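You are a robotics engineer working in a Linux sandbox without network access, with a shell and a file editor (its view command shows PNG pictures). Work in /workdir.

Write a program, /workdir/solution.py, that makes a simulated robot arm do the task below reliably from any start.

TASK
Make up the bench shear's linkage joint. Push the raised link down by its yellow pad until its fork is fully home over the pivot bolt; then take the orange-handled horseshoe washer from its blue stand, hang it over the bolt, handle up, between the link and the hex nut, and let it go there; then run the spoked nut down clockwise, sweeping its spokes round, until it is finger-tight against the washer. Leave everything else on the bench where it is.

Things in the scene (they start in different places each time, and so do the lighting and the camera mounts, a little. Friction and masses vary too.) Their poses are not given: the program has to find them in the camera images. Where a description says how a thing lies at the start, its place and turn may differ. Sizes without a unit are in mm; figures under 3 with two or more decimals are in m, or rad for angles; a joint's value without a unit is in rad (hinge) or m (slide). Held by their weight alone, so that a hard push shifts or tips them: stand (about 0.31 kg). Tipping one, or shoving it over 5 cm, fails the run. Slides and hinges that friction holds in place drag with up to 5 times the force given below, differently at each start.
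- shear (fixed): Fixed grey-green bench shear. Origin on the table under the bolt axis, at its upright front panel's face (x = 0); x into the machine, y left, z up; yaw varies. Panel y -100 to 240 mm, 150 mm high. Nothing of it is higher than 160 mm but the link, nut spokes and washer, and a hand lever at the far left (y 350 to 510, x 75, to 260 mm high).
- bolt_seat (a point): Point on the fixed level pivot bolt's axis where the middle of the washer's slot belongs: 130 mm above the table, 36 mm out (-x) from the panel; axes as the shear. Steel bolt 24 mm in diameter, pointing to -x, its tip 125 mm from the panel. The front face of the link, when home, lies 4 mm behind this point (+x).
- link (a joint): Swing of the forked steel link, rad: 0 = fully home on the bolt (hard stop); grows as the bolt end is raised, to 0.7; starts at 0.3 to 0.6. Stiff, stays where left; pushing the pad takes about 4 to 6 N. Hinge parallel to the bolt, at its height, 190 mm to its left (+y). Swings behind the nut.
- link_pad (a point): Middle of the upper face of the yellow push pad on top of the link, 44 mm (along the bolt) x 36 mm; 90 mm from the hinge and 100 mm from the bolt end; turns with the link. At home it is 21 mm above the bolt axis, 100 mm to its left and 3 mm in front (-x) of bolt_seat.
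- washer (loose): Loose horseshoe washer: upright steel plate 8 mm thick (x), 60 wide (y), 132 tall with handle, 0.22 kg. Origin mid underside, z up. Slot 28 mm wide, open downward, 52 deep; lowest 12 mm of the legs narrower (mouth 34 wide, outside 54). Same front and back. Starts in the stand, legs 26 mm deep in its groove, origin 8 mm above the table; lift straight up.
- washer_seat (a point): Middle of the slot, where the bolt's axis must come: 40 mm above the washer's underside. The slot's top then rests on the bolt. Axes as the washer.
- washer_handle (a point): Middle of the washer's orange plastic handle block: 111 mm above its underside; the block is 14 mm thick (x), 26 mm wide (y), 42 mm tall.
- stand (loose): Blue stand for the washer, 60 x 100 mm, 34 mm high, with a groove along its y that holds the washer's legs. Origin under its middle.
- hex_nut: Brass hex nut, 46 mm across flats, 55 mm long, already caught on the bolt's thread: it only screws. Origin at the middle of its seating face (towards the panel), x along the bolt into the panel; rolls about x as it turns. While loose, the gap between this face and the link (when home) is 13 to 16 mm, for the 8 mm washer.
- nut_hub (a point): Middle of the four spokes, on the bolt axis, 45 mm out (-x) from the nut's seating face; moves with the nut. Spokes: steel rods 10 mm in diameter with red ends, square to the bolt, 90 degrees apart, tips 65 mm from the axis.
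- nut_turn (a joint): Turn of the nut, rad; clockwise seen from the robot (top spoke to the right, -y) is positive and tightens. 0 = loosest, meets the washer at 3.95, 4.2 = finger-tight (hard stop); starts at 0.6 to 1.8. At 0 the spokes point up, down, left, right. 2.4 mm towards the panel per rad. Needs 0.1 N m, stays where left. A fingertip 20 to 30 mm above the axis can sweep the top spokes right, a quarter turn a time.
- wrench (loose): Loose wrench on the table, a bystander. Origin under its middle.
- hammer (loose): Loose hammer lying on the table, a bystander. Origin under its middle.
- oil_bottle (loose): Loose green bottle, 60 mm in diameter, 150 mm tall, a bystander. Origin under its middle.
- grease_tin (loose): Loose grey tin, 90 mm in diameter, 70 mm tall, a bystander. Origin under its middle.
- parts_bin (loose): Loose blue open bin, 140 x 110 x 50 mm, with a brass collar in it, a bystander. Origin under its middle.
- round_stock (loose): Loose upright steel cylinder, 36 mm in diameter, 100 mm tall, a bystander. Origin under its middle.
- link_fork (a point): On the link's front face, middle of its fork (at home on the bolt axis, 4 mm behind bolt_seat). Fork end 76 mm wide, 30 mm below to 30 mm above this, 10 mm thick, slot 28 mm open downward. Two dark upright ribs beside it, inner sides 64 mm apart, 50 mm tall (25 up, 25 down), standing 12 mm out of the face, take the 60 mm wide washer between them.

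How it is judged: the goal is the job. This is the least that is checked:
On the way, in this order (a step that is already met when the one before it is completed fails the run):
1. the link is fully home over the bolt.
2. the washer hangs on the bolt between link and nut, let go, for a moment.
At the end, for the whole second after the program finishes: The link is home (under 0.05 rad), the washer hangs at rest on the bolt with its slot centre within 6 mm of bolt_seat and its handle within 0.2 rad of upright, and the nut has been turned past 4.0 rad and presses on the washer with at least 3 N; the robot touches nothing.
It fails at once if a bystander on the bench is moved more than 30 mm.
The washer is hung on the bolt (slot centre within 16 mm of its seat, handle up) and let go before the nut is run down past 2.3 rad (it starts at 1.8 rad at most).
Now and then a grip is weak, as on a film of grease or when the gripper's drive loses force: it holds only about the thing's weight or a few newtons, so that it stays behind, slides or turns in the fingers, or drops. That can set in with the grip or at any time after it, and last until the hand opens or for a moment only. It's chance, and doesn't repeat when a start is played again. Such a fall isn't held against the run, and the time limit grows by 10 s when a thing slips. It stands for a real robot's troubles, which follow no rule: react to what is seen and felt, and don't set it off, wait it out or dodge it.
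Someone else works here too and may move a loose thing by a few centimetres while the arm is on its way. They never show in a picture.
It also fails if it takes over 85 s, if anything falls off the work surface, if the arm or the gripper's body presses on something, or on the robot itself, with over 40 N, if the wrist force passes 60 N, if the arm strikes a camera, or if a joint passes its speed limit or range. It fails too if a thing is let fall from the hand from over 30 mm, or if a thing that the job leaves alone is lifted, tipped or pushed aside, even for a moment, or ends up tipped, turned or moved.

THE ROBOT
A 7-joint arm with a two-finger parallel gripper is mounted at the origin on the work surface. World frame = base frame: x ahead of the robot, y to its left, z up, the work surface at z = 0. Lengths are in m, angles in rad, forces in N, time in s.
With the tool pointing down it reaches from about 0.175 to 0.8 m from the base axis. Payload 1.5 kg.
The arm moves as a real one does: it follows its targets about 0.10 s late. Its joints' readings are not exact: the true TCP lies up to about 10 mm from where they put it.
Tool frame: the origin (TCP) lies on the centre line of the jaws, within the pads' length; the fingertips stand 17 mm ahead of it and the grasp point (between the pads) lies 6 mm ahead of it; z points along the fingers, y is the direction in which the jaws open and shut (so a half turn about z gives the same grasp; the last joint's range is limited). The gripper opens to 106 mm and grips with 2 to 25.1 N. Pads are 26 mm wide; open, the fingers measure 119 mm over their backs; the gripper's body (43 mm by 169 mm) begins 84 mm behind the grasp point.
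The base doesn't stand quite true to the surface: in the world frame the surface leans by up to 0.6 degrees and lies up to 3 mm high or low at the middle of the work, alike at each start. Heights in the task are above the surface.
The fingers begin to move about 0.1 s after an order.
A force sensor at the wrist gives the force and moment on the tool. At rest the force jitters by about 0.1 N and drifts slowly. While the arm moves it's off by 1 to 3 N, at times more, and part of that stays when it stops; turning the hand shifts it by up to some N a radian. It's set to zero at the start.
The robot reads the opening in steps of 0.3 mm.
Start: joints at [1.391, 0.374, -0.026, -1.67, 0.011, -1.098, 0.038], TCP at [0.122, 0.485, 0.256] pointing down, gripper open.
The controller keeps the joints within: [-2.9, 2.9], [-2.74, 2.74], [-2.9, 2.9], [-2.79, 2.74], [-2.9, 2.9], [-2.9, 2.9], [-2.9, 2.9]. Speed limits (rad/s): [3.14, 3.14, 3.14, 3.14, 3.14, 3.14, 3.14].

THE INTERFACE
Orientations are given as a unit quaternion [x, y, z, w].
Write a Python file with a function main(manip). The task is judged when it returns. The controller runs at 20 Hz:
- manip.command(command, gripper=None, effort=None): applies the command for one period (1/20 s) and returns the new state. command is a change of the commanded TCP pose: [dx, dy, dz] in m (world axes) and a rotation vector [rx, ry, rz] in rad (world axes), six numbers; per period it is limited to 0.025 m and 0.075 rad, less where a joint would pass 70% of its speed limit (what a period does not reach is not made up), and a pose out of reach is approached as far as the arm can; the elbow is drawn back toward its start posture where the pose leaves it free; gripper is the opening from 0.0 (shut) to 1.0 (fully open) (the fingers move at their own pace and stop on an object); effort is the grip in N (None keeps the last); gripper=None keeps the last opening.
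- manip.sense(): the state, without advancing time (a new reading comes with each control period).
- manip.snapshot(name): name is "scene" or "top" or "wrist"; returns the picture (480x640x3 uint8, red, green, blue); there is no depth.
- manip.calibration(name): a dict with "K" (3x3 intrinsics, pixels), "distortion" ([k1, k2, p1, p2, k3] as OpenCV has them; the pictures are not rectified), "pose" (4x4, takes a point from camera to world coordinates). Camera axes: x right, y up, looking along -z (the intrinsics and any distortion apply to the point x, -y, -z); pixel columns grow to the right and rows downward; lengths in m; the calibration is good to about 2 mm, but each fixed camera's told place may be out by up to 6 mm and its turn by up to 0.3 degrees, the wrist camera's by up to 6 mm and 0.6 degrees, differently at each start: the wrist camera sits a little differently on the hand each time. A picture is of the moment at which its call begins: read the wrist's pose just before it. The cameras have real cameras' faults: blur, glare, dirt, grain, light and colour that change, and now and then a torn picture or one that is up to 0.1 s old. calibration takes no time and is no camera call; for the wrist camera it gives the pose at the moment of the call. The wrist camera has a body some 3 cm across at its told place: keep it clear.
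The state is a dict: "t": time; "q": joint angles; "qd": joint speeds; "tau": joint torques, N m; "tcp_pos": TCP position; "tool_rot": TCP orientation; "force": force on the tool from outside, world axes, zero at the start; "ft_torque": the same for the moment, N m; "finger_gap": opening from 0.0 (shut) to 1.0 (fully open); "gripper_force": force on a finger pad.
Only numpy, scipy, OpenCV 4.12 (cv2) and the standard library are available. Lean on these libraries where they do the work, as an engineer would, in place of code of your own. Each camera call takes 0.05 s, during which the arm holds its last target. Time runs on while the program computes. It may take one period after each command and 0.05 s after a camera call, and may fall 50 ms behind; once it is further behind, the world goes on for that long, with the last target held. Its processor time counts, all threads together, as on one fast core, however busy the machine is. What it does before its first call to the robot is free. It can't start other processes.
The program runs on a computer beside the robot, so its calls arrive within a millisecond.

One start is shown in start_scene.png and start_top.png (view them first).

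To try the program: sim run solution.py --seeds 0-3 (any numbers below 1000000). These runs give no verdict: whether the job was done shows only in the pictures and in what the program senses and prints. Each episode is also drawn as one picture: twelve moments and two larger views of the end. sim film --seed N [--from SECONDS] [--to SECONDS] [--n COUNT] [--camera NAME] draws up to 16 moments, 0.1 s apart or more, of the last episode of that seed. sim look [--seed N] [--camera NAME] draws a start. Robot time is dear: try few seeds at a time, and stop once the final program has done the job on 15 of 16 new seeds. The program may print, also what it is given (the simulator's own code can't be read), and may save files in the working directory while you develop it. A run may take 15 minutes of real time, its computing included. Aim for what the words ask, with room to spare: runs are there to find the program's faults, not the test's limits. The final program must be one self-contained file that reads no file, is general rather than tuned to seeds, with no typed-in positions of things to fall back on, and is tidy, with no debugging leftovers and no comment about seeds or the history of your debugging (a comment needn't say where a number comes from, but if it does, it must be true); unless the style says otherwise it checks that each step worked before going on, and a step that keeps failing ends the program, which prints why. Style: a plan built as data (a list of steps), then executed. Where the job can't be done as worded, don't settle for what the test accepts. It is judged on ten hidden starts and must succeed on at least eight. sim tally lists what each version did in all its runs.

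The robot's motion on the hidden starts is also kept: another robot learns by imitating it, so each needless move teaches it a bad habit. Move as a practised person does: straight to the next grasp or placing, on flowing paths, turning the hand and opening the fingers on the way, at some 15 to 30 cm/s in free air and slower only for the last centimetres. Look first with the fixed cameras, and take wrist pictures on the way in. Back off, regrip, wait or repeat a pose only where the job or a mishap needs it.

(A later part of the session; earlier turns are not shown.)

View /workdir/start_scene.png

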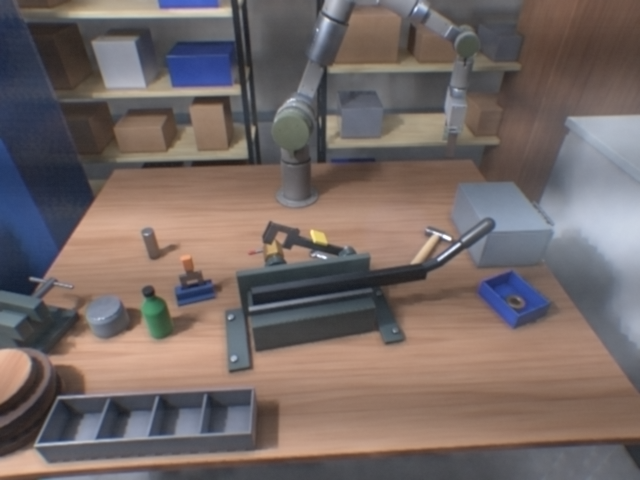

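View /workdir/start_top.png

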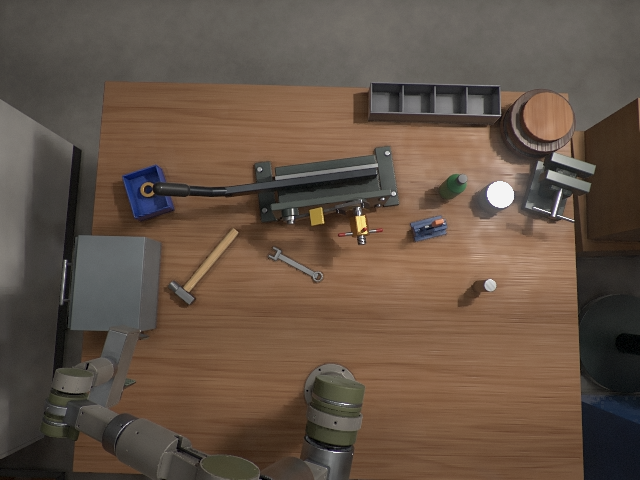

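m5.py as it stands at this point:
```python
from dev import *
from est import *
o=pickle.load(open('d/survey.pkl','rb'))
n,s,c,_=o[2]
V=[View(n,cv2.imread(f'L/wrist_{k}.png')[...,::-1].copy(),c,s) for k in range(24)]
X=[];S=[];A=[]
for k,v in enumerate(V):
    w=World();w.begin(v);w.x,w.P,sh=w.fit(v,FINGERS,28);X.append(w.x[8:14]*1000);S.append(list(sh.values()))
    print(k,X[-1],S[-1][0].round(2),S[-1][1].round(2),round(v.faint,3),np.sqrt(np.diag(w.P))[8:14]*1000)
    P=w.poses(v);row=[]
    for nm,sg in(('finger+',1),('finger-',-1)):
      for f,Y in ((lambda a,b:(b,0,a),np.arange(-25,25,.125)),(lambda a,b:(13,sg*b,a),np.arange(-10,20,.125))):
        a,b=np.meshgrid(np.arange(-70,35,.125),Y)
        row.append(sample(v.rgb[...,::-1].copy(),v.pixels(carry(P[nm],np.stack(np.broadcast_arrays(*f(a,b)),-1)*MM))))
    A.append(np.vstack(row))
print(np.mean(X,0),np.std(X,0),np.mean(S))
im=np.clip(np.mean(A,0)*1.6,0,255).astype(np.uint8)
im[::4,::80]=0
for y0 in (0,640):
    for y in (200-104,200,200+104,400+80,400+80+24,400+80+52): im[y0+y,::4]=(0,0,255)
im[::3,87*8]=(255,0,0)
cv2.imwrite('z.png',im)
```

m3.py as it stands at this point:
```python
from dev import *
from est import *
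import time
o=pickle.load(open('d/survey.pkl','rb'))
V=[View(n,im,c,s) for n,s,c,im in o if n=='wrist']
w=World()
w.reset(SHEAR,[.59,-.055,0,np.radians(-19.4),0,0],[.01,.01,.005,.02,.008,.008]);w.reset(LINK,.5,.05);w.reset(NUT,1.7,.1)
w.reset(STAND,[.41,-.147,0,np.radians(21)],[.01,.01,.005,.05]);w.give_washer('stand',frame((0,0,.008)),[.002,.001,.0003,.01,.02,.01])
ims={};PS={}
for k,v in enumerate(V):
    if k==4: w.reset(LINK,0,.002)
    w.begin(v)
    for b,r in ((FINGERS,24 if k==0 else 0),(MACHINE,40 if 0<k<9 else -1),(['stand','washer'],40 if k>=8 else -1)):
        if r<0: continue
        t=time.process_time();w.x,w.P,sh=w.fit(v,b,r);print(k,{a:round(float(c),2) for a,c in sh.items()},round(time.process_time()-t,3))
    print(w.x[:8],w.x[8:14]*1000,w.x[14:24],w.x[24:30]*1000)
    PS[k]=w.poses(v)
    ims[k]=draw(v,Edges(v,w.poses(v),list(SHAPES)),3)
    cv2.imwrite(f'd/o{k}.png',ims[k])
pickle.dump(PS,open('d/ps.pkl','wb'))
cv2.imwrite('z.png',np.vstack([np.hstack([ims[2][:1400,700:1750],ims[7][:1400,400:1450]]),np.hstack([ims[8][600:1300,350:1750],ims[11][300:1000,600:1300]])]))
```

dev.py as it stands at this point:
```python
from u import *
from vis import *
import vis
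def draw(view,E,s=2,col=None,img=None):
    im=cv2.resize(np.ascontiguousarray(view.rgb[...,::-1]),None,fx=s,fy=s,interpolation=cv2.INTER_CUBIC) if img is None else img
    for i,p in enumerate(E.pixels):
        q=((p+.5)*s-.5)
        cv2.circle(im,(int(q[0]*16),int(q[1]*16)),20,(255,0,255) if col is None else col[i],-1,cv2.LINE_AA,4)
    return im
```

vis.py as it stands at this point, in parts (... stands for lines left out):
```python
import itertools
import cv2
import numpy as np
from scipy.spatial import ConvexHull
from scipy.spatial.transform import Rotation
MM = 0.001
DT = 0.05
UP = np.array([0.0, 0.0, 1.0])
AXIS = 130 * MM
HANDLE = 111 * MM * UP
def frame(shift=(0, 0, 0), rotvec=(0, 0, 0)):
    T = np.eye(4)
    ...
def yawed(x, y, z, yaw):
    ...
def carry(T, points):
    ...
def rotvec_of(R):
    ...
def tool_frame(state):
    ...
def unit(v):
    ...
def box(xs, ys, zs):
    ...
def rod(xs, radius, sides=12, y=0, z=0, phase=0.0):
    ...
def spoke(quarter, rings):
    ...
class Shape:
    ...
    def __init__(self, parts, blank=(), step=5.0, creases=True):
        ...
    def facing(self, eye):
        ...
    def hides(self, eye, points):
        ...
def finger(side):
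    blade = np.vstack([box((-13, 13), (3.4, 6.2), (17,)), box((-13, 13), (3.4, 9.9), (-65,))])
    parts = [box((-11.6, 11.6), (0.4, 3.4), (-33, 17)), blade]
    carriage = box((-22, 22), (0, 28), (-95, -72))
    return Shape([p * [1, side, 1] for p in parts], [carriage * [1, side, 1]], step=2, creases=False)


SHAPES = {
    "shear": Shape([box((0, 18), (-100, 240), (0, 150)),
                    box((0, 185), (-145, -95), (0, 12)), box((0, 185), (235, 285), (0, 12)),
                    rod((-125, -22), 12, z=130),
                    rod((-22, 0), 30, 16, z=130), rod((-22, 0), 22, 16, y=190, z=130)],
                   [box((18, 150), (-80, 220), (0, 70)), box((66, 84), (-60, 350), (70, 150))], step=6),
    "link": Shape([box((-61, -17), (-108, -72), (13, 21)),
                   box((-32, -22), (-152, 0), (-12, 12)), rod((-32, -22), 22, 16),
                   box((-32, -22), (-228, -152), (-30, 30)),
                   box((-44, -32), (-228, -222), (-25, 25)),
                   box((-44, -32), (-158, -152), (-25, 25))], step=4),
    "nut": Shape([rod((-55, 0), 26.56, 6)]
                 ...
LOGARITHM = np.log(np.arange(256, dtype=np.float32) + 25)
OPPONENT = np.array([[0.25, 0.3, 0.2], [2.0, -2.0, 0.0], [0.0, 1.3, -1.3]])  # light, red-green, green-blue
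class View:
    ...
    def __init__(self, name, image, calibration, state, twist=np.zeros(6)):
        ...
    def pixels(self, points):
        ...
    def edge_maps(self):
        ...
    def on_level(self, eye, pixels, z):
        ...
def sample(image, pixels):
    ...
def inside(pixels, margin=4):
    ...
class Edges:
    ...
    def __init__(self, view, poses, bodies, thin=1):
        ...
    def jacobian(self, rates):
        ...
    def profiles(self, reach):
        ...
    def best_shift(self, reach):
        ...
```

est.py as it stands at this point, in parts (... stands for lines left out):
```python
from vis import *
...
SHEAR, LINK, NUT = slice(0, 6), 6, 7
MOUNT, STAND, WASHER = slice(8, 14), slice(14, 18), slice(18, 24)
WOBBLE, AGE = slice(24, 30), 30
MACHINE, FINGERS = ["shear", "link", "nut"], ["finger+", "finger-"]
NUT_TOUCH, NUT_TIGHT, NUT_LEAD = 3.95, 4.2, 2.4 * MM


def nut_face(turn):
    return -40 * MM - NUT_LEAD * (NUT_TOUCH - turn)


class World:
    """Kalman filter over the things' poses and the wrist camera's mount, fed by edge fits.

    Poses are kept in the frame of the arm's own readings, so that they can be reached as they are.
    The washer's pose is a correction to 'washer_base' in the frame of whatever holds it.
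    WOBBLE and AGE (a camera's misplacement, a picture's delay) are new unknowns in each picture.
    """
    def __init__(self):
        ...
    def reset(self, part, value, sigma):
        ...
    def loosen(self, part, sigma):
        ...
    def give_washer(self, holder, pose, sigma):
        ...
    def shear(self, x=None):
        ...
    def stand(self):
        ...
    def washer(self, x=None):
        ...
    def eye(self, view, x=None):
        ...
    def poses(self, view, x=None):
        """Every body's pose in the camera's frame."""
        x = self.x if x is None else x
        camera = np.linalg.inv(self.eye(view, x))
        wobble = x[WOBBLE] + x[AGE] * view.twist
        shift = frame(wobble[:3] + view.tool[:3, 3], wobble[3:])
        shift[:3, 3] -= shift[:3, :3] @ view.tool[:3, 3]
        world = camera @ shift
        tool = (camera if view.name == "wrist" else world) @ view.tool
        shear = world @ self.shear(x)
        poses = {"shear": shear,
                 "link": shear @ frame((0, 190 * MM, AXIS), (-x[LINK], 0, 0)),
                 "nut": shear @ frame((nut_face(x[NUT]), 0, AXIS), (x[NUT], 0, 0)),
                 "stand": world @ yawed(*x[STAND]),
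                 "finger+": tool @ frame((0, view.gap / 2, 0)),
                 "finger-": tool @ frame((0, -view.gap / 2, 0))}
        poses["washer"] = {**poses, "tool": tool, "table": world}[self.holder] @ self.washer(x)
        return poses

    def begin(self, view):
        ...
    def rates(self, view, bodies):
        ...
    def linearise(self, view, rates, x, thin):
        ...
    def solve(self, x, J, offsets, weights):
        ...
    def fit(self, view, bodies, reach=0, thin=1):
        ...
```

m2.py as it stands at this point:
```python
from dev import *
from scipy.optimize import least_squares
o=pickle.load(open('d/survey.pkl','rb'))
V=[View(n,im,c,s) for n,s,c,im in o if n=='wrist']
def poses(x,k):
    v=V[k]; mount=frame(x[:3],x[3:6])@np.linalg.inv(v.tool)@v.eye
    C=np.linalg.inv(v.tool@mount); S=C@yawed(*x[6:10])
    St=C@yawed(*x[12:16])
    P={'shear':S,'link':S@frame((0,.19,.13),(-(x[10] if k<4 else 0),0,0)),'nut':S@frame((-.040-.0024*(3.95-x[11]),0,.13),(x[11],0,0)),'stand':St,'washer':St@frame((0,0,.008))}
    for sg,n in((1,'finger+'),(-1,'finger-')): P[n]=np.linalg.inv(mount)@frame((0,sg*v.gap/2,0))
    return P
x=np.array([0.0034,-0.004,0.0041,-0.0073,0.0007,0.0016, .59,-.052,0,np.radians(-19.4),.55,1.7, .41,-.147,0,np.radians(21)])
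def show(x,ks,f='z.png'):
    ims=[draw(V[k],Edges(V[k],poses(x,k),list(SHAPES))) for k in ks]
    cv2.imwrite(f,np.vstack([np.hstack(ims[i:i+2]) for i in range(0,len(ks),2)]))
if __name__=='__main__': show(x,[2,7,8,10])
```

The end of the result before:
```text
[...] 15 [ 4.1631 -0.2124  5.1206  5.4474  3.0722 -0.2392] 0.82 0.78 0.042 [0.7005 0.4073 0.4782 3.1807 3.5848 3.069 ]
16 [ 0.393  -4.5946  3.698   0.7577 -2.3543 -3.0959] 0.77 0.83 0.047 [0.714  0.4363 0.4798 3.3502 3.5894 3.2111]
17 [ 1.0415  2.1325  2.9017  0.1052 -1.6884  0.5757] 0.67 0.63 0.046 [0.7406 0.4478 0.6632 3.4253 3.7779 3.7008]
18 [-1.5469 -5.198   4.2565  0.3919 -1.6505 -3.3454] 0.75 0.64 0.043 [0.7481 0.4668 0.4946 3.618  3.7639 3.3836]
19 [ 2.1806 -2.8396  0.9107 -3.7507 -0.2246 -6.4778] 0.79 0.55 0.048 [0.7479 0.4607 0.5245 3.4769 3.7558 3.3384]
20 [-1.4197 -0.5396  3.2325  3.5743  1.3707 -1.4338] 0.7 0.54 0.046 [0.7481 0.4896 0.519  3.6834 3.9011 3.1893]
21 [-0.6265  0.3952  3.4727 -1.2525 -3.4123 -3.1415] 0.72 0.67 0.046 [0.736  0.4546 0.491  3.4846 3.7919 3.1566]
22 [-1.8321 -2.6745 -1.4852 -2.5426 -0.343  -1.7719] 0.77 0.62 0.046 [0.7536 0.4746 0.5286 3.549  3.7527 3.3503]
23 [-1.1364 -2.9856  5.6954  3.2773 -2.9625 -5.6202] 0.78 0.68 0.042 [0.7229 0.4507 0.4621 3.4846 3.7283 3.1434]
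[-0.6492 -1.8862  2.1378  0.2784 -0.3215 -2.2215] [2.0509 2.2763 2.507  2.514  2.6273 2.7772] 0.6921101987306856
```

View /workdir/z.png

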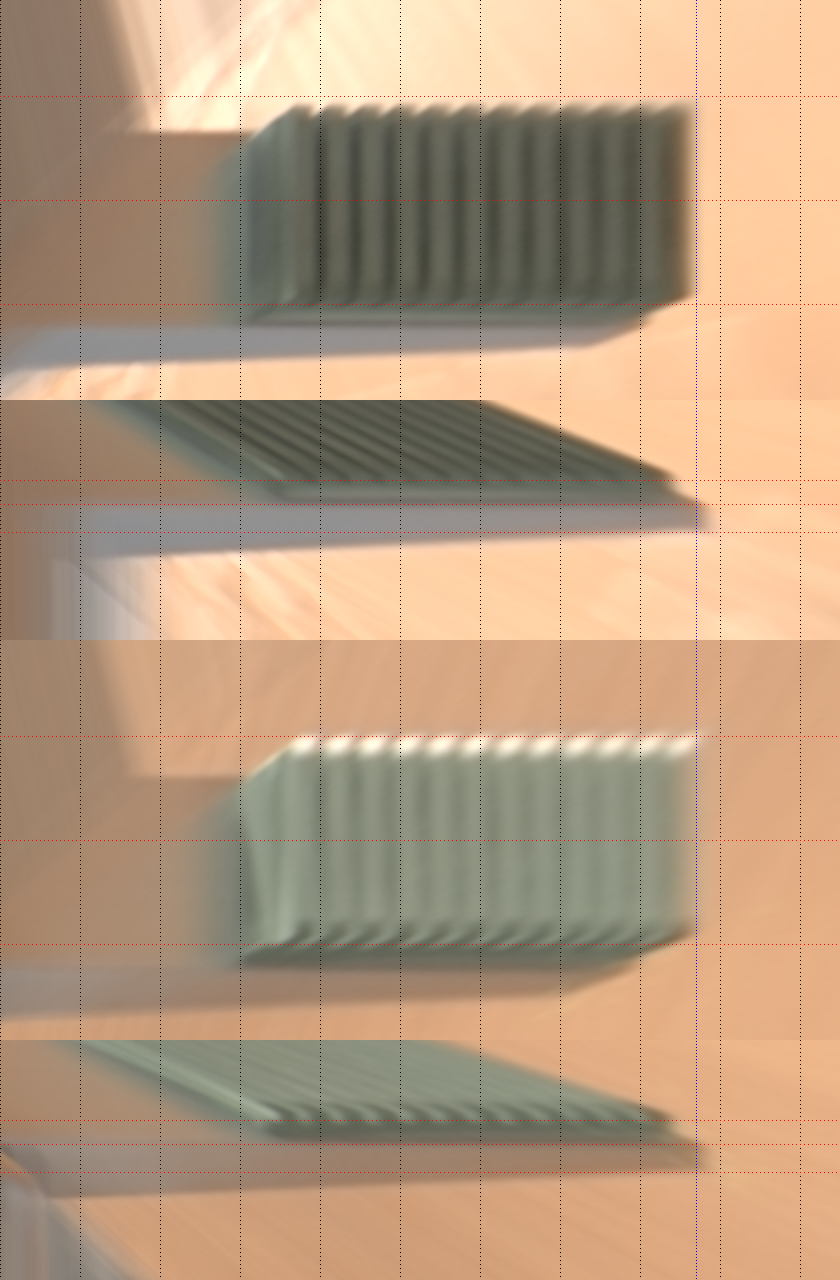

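```bash
cd /workdir; sed -i 's/box((-13, 13), (3.4, 6.2), (17,)), box((-13, 13), (3.4, 9.9), (-65,))/box((-13, 13), (3.2, 6.3), (18,)), box((-13, 13), (3.2, 9.9), (-65,))/; s/box((-11.6, 11.6), (0.4, 3.4), (-33, 17))/box((-12, 12), (0.3, 3.2), (-33, 17))/' vis.py; python3 m5.py | tail -1; OMP_NUM_THREADS=1 python3 m3.py | cut -c1-190 | grep -v '^ '
```

View /workdir/z.png

```text
[-0.6761 -1.9022  2.4808  1.0122 -0.4851 -2.036 ] [2.0108 2.2336 2.5813 2.2103 2.7149 3.3018] 0.6882843999750395
0 {'finger+': 0.84, 'finger-': 0.48} 0.036
[ 0.59   -0.055  -0.     -0.3386 -0.     -0.      0.5     1.7   ] [-3.2802 -3.9371  1.9989  3.6675  3.3384  2.3807] [ 0.41   -0.147  -0.      0.3665 -0.     -0.     -0.     -0.     -0.     -
1 {'finger+': 0.53, 'finger-': 0.47} 0.019
1 {'shear': 0.4, 'link': 0.45, 'nut': 0.5} 0.052
[ 0.5752 -0.0684 -0.0002 -0.3593 -0.0109  0.0094  0.5299  1.6368] [-3.6565 -3.9366  2.1969  3.8938  5.4168  1.8195] [ 0.41   -0.147  -0.      0.3665 -0.     -0.     -0.     -0.     -0.     -
2 {'finger+': 0.5, 'finger-': 0.39} 0.02
2 {'shear': 0.41, 'link': 0.47, 'nut': 0.6} 0.047
[ 0.575  -0.0679 -0.0005 -0.3615 -0.011   0.0105  0.5318  1.6546] [-3.353  -3.9865  2.2249  3.8641  4.0404  3.0193] [ 0.41   -0.147  -0.      0.3665 -0.     -0.     -0.     -0.     -0.     -
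3 {'finger+': 0.44, 'finger-': 0.41} 0.019
3 {'shear': 0.39, 'link': 0.42, 'nut': 0.57} 0.042
[ 0.5752 -0.0677 -0.0006 -0.3622 -0.0108  0.0102  0.5342  1.6596] [-3.3859 -4.0147  2.2787  3.8216  4.2666  2.9932] [ 0.41   -0.147  -0.      0.3665 -0.     -0.     -0.     -0.     -0.     -
4 {'finger+': 0.45, 'finger-': 0.26} 0.019
4 {'shear': 0.42, 'link': 0.41, 'nut': 0.51} 0.044
[ 0.5755 -0.0675 -0.0007 -0.3621 -0.0107  0.0099 -0.0002  1.6624] [-3.3926 -4.0199  2.2825  3.8266  4.2923  2.9485] [ 0.41   -0.147  -0.      0.3665 -0.     -0.     -0.     -0.     -0.     -
5 {'finger+': 0.5, 'finger-': 0.4} 0.019
5 {'shear': 0.4, 'link': 0.56, 'nut': 0.58} 0.047
[ 0.5751 -0.0679 -0.0014 -0.3621 -0.0106  0.0102 -0.0002  1.6658] [-3.3572 -4.0166  2.3007  3.9989  4.1388  3.1157] [ 0.41   -0.147  -0.      0.3665 -0.     -0.     -0.     -0.     -0.     -
6 {'finger+': 0.68, 'finger-': 0.39} 0.027
6 {'shear': 0.43, 'link': 0.56, 'nut': 0.49} 0.056
[ 0.575  -0.0677 -0.002  -0.3612 -0.0104  0.011  -0.0001  1.6654] [-3.3925 -4.062   2.2505  3.7813  4.5282  3.2006] [ 0.41   -0.147   0.      0.3665 -0.     -0.     -0.     -0.     -0.     -
7 {'finger+': 0.61, 'finger-': 0.33} 0.023
7 {'shear': 0.38, 'link': 0.56, 'nut': 0.43} 0.054
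[ 0.5755 -0.0674 -0.0021 -0.3606 -0.0098  0.0116  0.0001  1.6661] [-3.3925 -4.0217  2.1841  4.0143  4.576   3.4495] [ 0.41   -0.147   0.      0.3665  0.      0.      0.      0.      0.      
8 {'finger+': 0.3, 'finger-': 0.49} 0.022
8 {'shear': 0.31, 'link': 0.51, 'nut': 0.46} 0.06
8 {'stand': 0.53, 'washer': 0.36} 0.049
[ 0.5788 -0.0696 -0.0044 -0.3595 -0.0069  0.0092 -0.0002  1.6701] [-3.4143 -3.844   2.102   5.288   4.7609  3.4085] [ 0.4054 -0.1508 -0.0015  0.2771  0.0006  0.     -0.     -0.0011  0.0007  
9 {'finger+': 0.56, 'finger-': 0.81} 0.021
9 {'stand': 0.64, 'washer': 0.6} 0.043
[ 0.5788 -0.0695 -0.0044 -0.3594 -0.0066  0.0089 -0.0002  1.6701] [-3.4639 -3.8673  2.0918  5.0686  5.195   3.579 ] [ 0.404  -0.1464 -0.0017  0.2775  0.0008 -0.0001 -0.     -0.0022  0.0017  
10 {'finger+': 0.64, 'finger-': 0.8} 0.02
10 {'stand': 0.72, 'washer': 0.47} 0.041
[ 0.5789 -0.0694 -0.0043 -0.3593 -0.0065  0.0086 -0.0002  1.6702] [-3.5046 -3.8901  2.0946  4.8495  5.5408  3.6928] [ 0.4047 -0.1461 -0.002   0.2771  0.0009 -0.0001 -0.     -0.0022  0.0017  
11 {'finger+': 0.31, 'finger-': 0.74} 0.022
11 {'stand': 0.54, 'washer': 0.5} 0.042
[ 0.579  -0.0694 -0.0042 -0.3593 -0.0066  0.0082 -0.0003  1.6702] [-3.5225 -3.9678  2.1328  4.2463  5.6595  3.6172] [ 0.4052 -0.1484 -0.0026  0.2768  0.0009 -0.0002 -0.     -0.001   0.0019
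```

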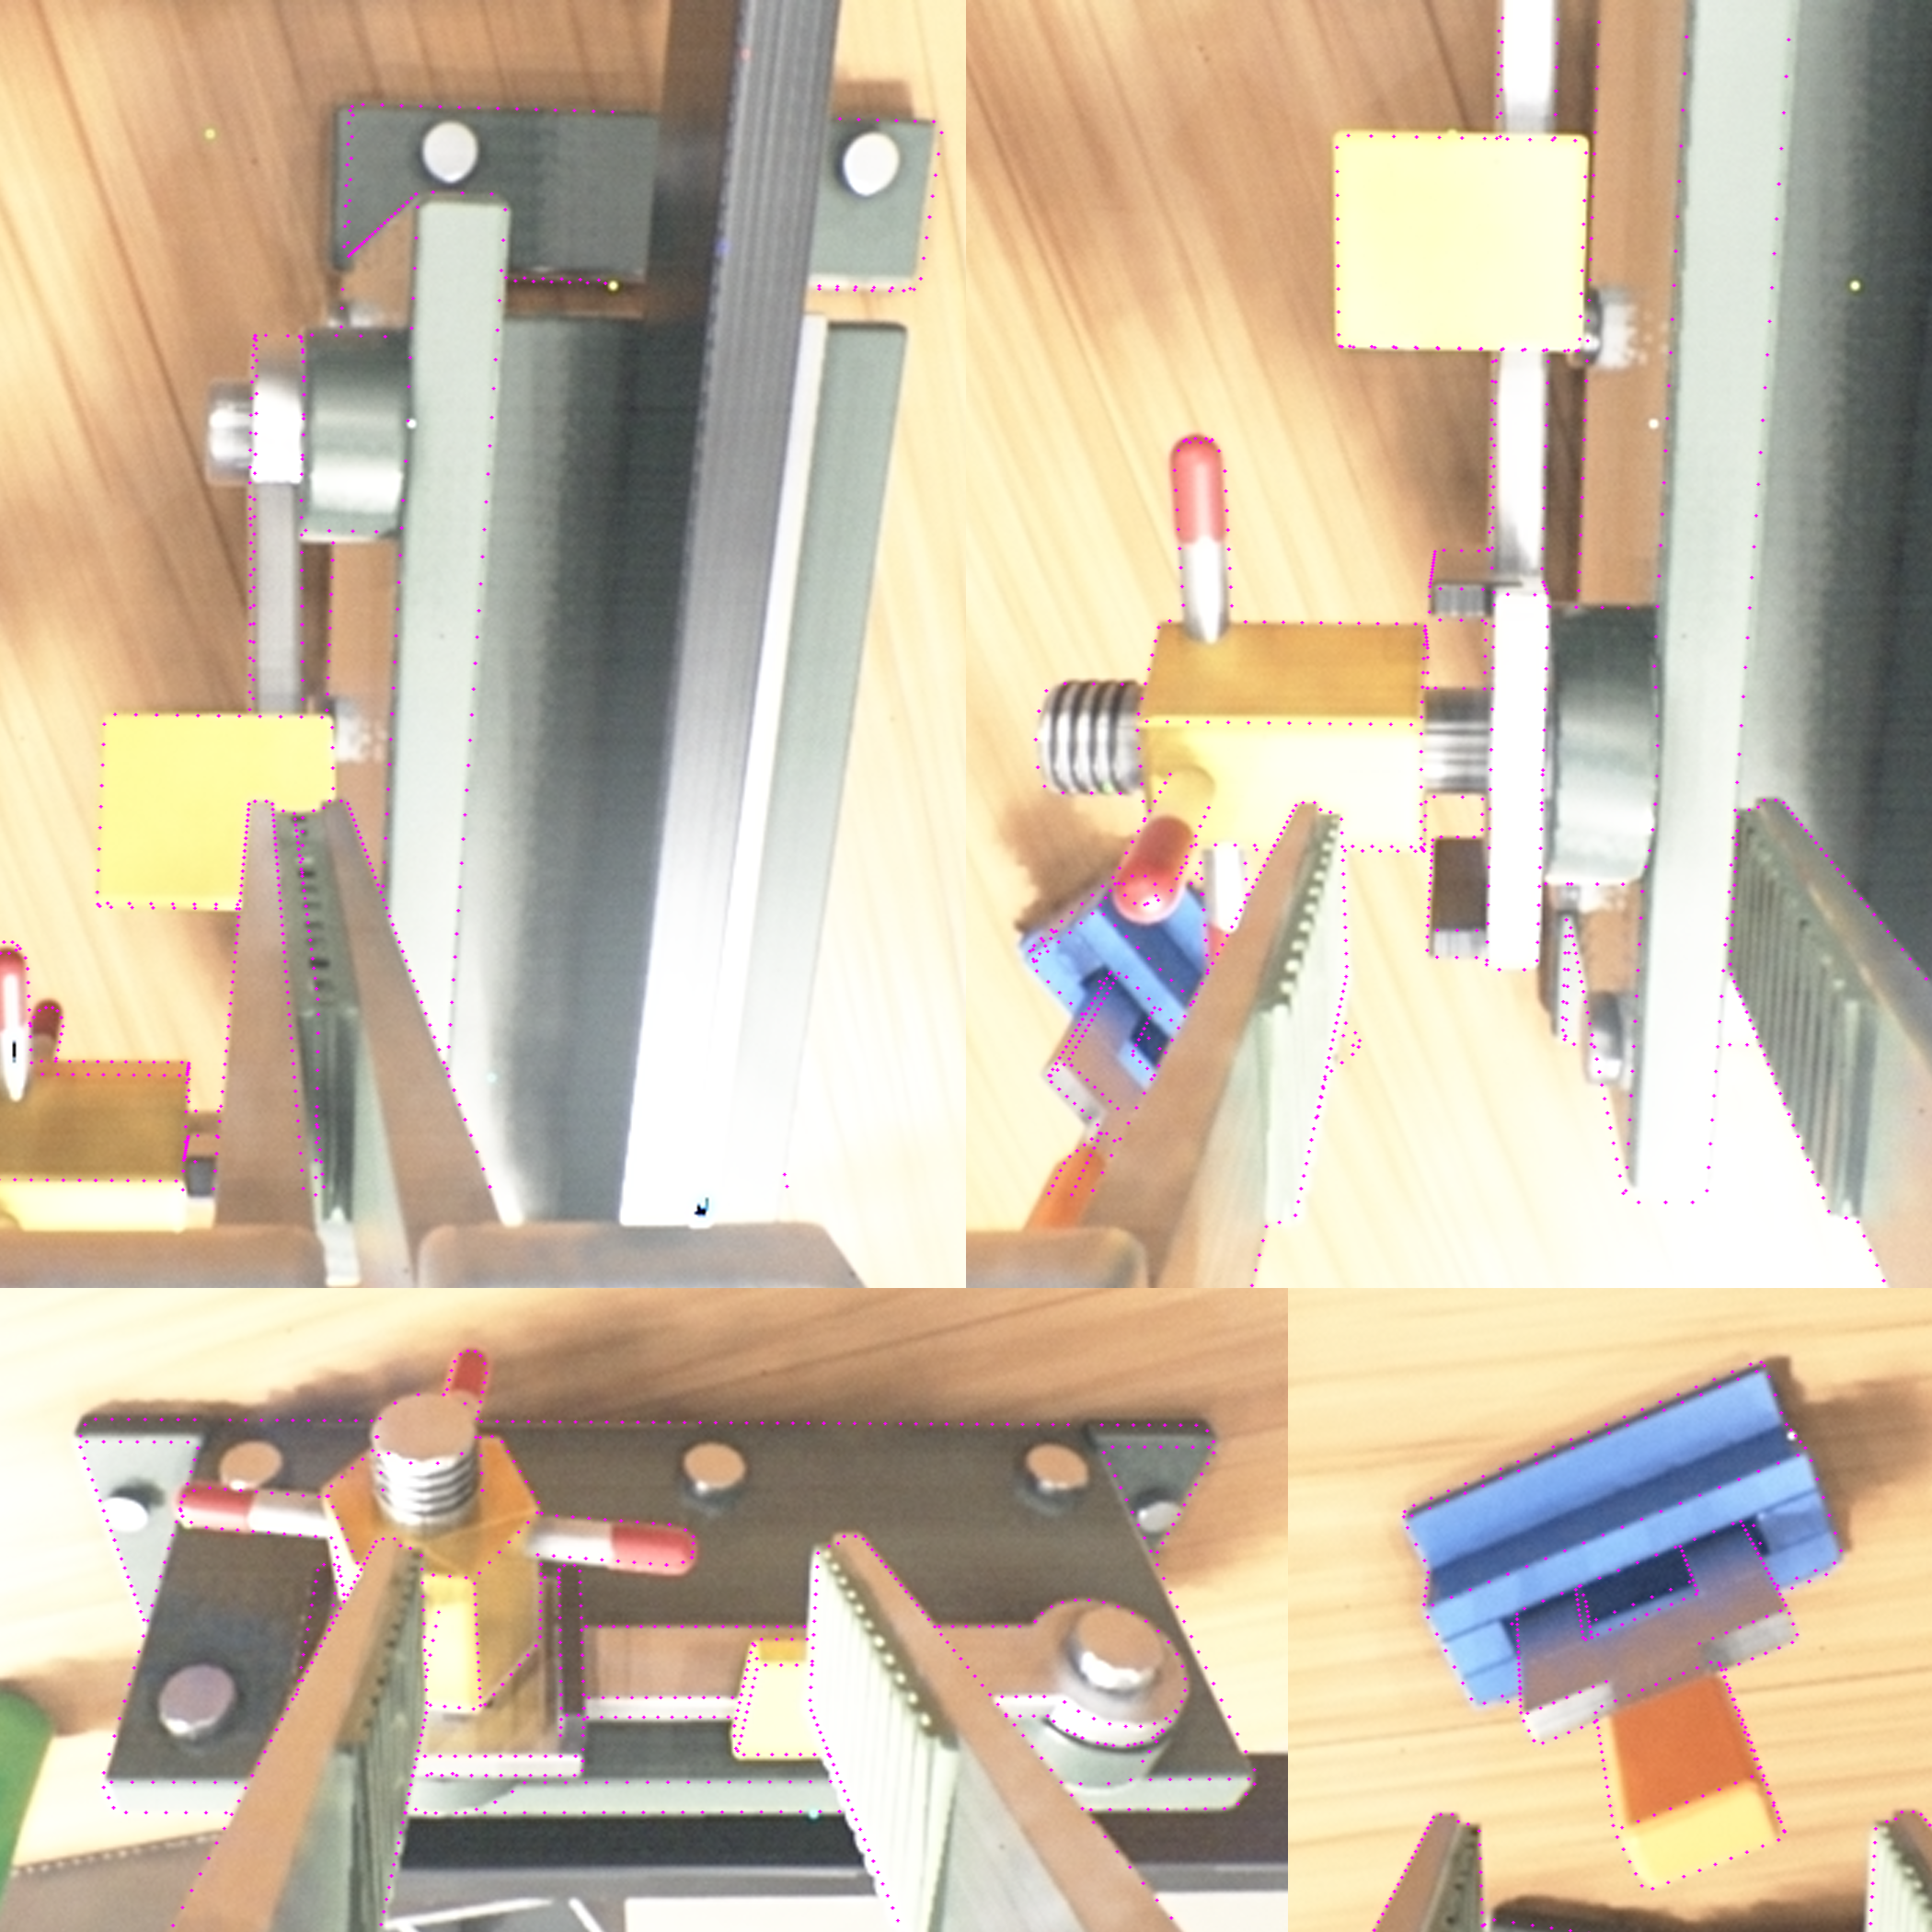

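```bash
cd /workdir; sed -i 's/box((0, 185), (-145, -95), (0, 12)), box((0, 185), (235, 285), (0, 12))/box((-4, 183), (-145, -95), (0, 10)), box((-4, 183), (235, 285), (0, 10))/; s/rod((-22, 0), 22, 16, y=190/rod((-22, 0), 24, 16, y=190/' vis.py
cat > find.py <<'E'
from est import *
#--
# ---------------------------------------------------------------- coarse search by colour

def hues(view):
    """Red-green and green-blue contrast of each pixel, free of brightness."""
    rgb = cv2.GaussianBlur(view.rgb, (3, 3), 0).astype(np.float32)
    mixed = cv2.transform(rgb, np.array([[1.0, -1, 0], [0, 1, -1], [1, 1, 1]]))
    return mixed[..., :2] / (mixed[..., 2:] + 30)


def shear_candidates(view, count=3):
    """Likeliest (x, y, yaw) of the shear: a plan of its colours matched over the arm's reach."""
    cell, half = 8 * MM, 30
    x, y = np.meshgrid(np.arange(-0.1, 1.05, cell), np.arange(-0.9, 0.9, cell), indexing="ij")
    level = np.stack([x, y, np.full_like(x, AXIS)], -1)
    plan = sample(cv2.GaussianBlur(hues(view), (0, 0), 1), view.pixels(carry(np.linalg.inv(view.eye), level)))
    wood, paint, yellow = (0.13, 0.09), (-0.02, 0.02), (0.08, 0.25)
    patches = [((-25, 130), (-110, 245), paint), ((-61, -17), (100, 136), yellow), ((-102, -47), (-24, 24), yellow)]
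    middle = np.array([20.0, 65.0])
    grid = np.stack(np.meshgrid(*[np.arange(-half, half + 1) * cell / MM] * 2, indexing="ij"), -1)
    found = []
    for yaw in np.radians(np.arange(-64, 65, 4)):
        R = yawed(0, 0, 0, yaw)[:2, :2]
        u, v = np.moveaxis(grid @ R + middle, -1, 0)
        template = np.zeros(grid.shape, np.float32)
        area = (np.abs(u - middle[0]) < 160) & (np.abs(v - middle[1]) < 225)
        for (x0, x1), (y0, y1), colour in patches:
            patch = (u > x0) & (u < x1) & (v > y0) & (v < y1)
            template[patch] = np.subtract(colour, wood) * (1 if colour is paint else 3)
        template[area] -= template[area].mean(0)
        _, score, _, (j, i) = cv2.minMaxLoc(cv2.matchTemplate(plan, template * area[..., None], cv2.TM_CCORR))
        found.append((score, *(level[i + half, j + half, :2] - R @ middle * MM), yaw))
    return [f[1:] for f in sorted(found, reverse=True)[:count]]


def likeliest(view, eye, colour_map, points):
    """Index of the set of points (sets x points x 3, world) that lies most on the colour."""
    return sample(colour_map, view.pixels(carry(np.linalg.inv(eye), points))).sum(1).argmax()


def joint_guesses(view, eye, shear):
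    """The link's swing from where its yellow pad shows, the nut's turn from its red spoke ends."""
    red_green, green_blue = np.moveaxis(hues(view), -1, 0).copy()
    swings, turns = np.arange(0.25, 0.66, 0.02), np.arange(0.5, 1.91, 0.04)
    pad = box((-54, -39, -24), (-103, -90, -77), (21,)) * MM
    ends = np.vstack([spoke(k, [(47, 1), (54, 1), (61, 1)]) for k in range(4)]) * MM
    pads = np.array([carry(shear @ link_frame(a), pad) for a in swings])
    spokes = np.array([carry(shear @ nut_frame(a), ends) for a in turns])
    return (swings[likeliest(view, eye, green_blue, pads)],
            turns[likeliest(view, eye, red_green - green_blue, spokes)])


def blobs(mask, least):
    mask = cv2.morphologyEx(mask.astype(np.uint8), cv2.MORPH_CLOSE, np.ones((5, 5), np.uint8))
    outlines = cv2.findContours(mask, cv2.RETR_EXTERNAL, cv2.CHAIN_APPROX_SIMPLE)[0]
    return [c[:, 0] for c in outlines if cv2.contourArea(c) >= least]


def stand_candidates(view, eye):
    """(x, y, yaw) of the blue patches that have the stand's footprint, best first."""
    blue = -hues(view).sum(2)
    found = []
    for threshold in (0.03, 0.08):
        for outline in blobs(blue > threshold, 150):
            ground = view.on_level(eye, outline, 15 * MM)[:, :2]
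            centre, (a, b), angle = cv2.minAreaRect((ground / MM).astype(np.float32))
            misfit = np.hypot(min(a, b) - 60, max(a, b) - 104)
            if misfit < 30 and np.hypot(*centre) < 850:
                found.append((misfit, *np.multiply(centre, MM), np.radians(angle + 90 * (a > b))))
    return [f[1:] for f in sorted(found)]
E
python3 - <<'E'
s=open('est.py').read()
s=s.replace('''class World''','''def nut_frame(turn):
    return frame((nut_face(turn), 0, AXIS), (turn, 0, 0))


def link_frame(swing):
    return frame((0, 190 * MM, AXIS), (-swing, 0, 0))


class World''')
s=s.replace("frame((0, 190 * MM, AXIS), (-x[LINK], 0, 0))","link_frame(x[LINK])").replace("frame((nut_face(x[NUT]), 0, AXIS), (x[NUT], 0, 0))","nut_frame(x[NUT])")
open('est.py','w').write(s)
E
cat > m6.py <<'E'
from dev import *
from find import *
import time
o=pickle.load(open('d/survey.pkl','rb'))
n,s,c,_=o[0];I=[]
for k in range(24):
    v=View(n,cv2.imread(f'L/top_{k}.png')[...,::-1].copy(),c,s)
    t=time.process_time();C=shear_candidates(v);t=time.process_time()-t
    w=World();x,y,yaw=C[0]
    w.reset(SHEAR,[x,y,0,yaw,0,0],[.015,.015,.004,.06,.007,.007]);w.reset(LINK,.45,.1);w.reset(NUT,1.2,.01);w.begin(v)
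    x,P,sh=w.fit(v,['shear'],12);w.x[SHEAR]=x[SHEAR];w.x[WOBBLE]=x[WOBBLE]
    a,b=joint_guesses(v,v.eye,v.eye@w.poses(v)['shear']);w.reset(LINK,a,.05);w.reset(NUT,b,.1)
    w.x,w.P,sh=w.fit(v,MACHINE)
    S=stand_candidates(v,v.eye)
    if S:
        w.reset(STAND,[*S[0][:2],0,S[0][2]],[.006,.006,.003,.1]);w.x,w.P,s2=w.fit(v,['stand','washer']);sh.update(s2)
    print(k,round(t,2),np.array(C[0]),w.x[[0,1,2,3,6,7]],np.array([a,b]),len(S),w.x[STAND],np.array(list(sh.values())).round(2))
    I.append(draw(v,Edges(v,w.poses(v),MACHINE+['stand','washer'],3),2)[220:620,460:1000])
cv2.imwrite('z.png',np.vstack([np.hstack(I[i:i+4]) for i in range(0,24,4)]))
E
OMP_NUM_THREADS=1 python3 m6.py
```

View /workdir/z.png

```text
0 0.17 [ 0.595  -0.0582 -0.3491] [ 0.5879 -0.0593  0.0004 -0.3445  0.552   1.6918] [0.53 1.7 ] 2 [ 0.4167 -0.1407 -0.0001  0.2918] [0.72 0.56 0.7  0.77 0.74]
1 0.15 [ 0.6042 -0.0075  0.4189] [ 0.5996 -0.0046 -0.0043  0.3771  0.3863  1.1031] [0.39 1.1 ] 4 [ 0.4135 -0.1988 -0.0001  2.7974] [0.71 0.66 0.67 0.74 0.55]
2 0.15 [0.678  0.0963 0.2094] [ 0.6833  0.1054 -0.0031  0.2143  0.454   1.4904] [0.41 1.5 ] 4 [ 0.3362 -0.4114  0.0003  0.0493] [0.55 0.47 0.56 0.55 0.69]
3 0.15 [ 0.5635 -0.0114 -0.0698] [ 0.5678 -0.0056 -0.004  -0.0303  0.3173  1.0824] [0.33 1.06] 2 [ 0.449  -0.3317 -0.0002  2.3305] [0.72 0.66 0.77 0.78 0.57]
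4 0.15 [0.592 0.115 0.   ] [ 0.5907  0.1153 -0.0064  0.0198  0.4813  1.0515] [0.49 1.02] 2 [ 0.5694 -0.3483  0.0001  0.2757] [0.75 0.59 0.83 0.68 0.61]
5 0.15 [0.6446 0.1298 0.0698] [ 0.6524  0.1403 -0.0016  0.1222  0.222   0.5319] [0.25 0.62] 4 [ 0.5514 -0.3443 -0.      0.9826] [0.39 0.43 0.33 0.71 0.59]
6 0.15 [ 0.5932 -0.0392  0.1396] [ 0.5897 -0.0385 -0.0015  0.1542  0.5886  1.3618] [0.57 1.34] 2 [ 0.5367 -0.2941 -0.0001  2.3124] [0.58 0.47 0.61 0.73 0.58]
7 0.15 [ 0.6286 -0.0222  0.0698] [ 0.631  -0.0218 -0.0022  0.1164  0.4427  1.2262] [0.45 1.22] 3 [ 0.433  -0.141  -0.0002  3.1885] [0.7  0.63 0.68 0.75 0.61]
8 0.17 [ 0.6029  0.0886 -0.2094] [ 0.6023  0.0888 -0.0014 -0.2157  0.4103  0.953 ] [0.39 0.94] 2 [ 0.4912 -0.1454 -0.0002  0.5342] [0.71 0.63 0.71 0.68 0.74]
9 0.16 [0.6606 0.0178 0.0698] [ 0.6601  0.017  -0.0043  0.1253  0.5044  1.6771] [0.49 1.66] 2 [ 0.5232 -0.2654  0.      2.7419] [0.5  0.38 0.59 0.71 0.42]
10 0.22 [ 0.6909  0.0006 -0.2094] [ 0.6933  0.0028 -0.0044 -0.1745  0.4317  0.773 ] [0.41 0.78] 2 [ 0.4707 -0.1814 -0.0003  0.2494] [0.69 0.59 0.73 0.67 0.59]
11 0.16 [ 0.5046 -0.0485 -0.5585] [ 0.5069 -0.0419 -0.0053 -0.5801  0.3418  1.6934] [0.37 1.66] 2 [ 0.4714 -0.4305  0.0003  2.8292] [0.69 0.6  0.7  0.75 0.42]
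12 0.16 [0.6427 0.192  0.2793] [ 0.6472  0.1971 -0.0017  0.2696  0.3876  0.8629] [0.35 0.86] 2 [ 0.489  -0.289  -0.0001  0.7583] [0.69 0.62 0.67 0.71 0.72]
13 0.17 [0.6446 0.0818 0.0698] [ 0.6446  0.0838 -0.0034  0.0677  0.3033  1.7298] [0.29 1.74] 3 [ 0.5946 -0.2385 -0.      0.704 ] [0.58 0.51 0.56 0.55 0.68]
14 0.15 [0.5886 0.1218 0.0698] [ 0.5857  0.1213 -0.0015  0.0482  0.4714  1.2051] [0.45 1.22] 3 [ 0.625  -0.1542 -0.0003  0.2072] [0.71 0.55 0.66 0.66 0.47]
15 0.15 [ 0.6349  0.1366 -0.2094] [ 0.6392  0.1422 -0.0048 -0.1497  0.4631  0.7686] [0.45 0.78] 2 [ 0.558  -0.3193 -0.      0.9362] [0.75 0.58 0.74 0.71 0.7 ]
16 0.15 [ 0.6589 -0.0714 -0.2094] [ 0.6599 -0.077  -0.0038 -0.2364  0.3359  1.708 ] [0.39 1.62] 2 [ 0.5639 -0.2385 -0.0001  0.2845] [0.58 0.54 0.56 0.63 0.48]
17 0.15 [ 0.6675 -0.0274 -0.0698] [ 0.6684 -0.0295 -0.001  -0.0785  0.3549  1.0351] [0.37 1.02] 2 [ 0.4902 -0.2585 -0.0003  2.7522] [0.67 0.69 0.81 0.74 0.53]
18 0.15 [ 0.5831 -0.0096 -0.1396] [ 0.5857 -0.0132 -0.005  -0.1088  0.5941  1.223 ] [0.59 1.18] 2 [ 0.3834 -0.379  -0.0002  2.0638] [0.7  0.59 0.64 0.74 0.62]
19 0.15 [0.6347 0.048  0.2793] [ 0.6291  0.0512 -0.0035  0.2564  0.3062  1.5867] [0.31 1.58] 2 [ 0.5163 -0.2857 -0.0001  2.748 ] [0.74 0.66 0.74 0.78 0.49]
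20 0.15 [ 0.5429  0.083  -0.2793] [ 0.5408  0.0831 -0.0022 -0.2922  0.3847  0.7166] [0.35 0.74] 3 [ 0.5586 -0.2408 -0.0002  3.0465] [0.72 0.62 0.66 0.71 0.49]
21 0.15 [0.6446 0.1538 0.0698] [ 0.6404  0.1582 -0.0008  0.0327  0.4825  1.7898] [0.43 1.82] 1 [ 0.488  -0.4081  0.0003  0.2232] [0.7  0.61 0.78 0.73 0.66]
22 0.15 [0.614  0.1443 0.2094] [0.6126 0.1439 0.0001 0.2076 0.3673 1.4243] [0.39 1.38] 3 [ 0.4034 -0.2725 -0.0001  0.0812] [0.75 0.7  0.73 0.74 0.7 ]
23 0.15 [ 0.603   0.1258 -0.3491] [ 0.6041  0.1265 -0.0049 -0.3398  0.4748  1.654 ] [0.45 1.66] 0 [0. 0. 0. 0.] [0.72 0.63 0.73]
```

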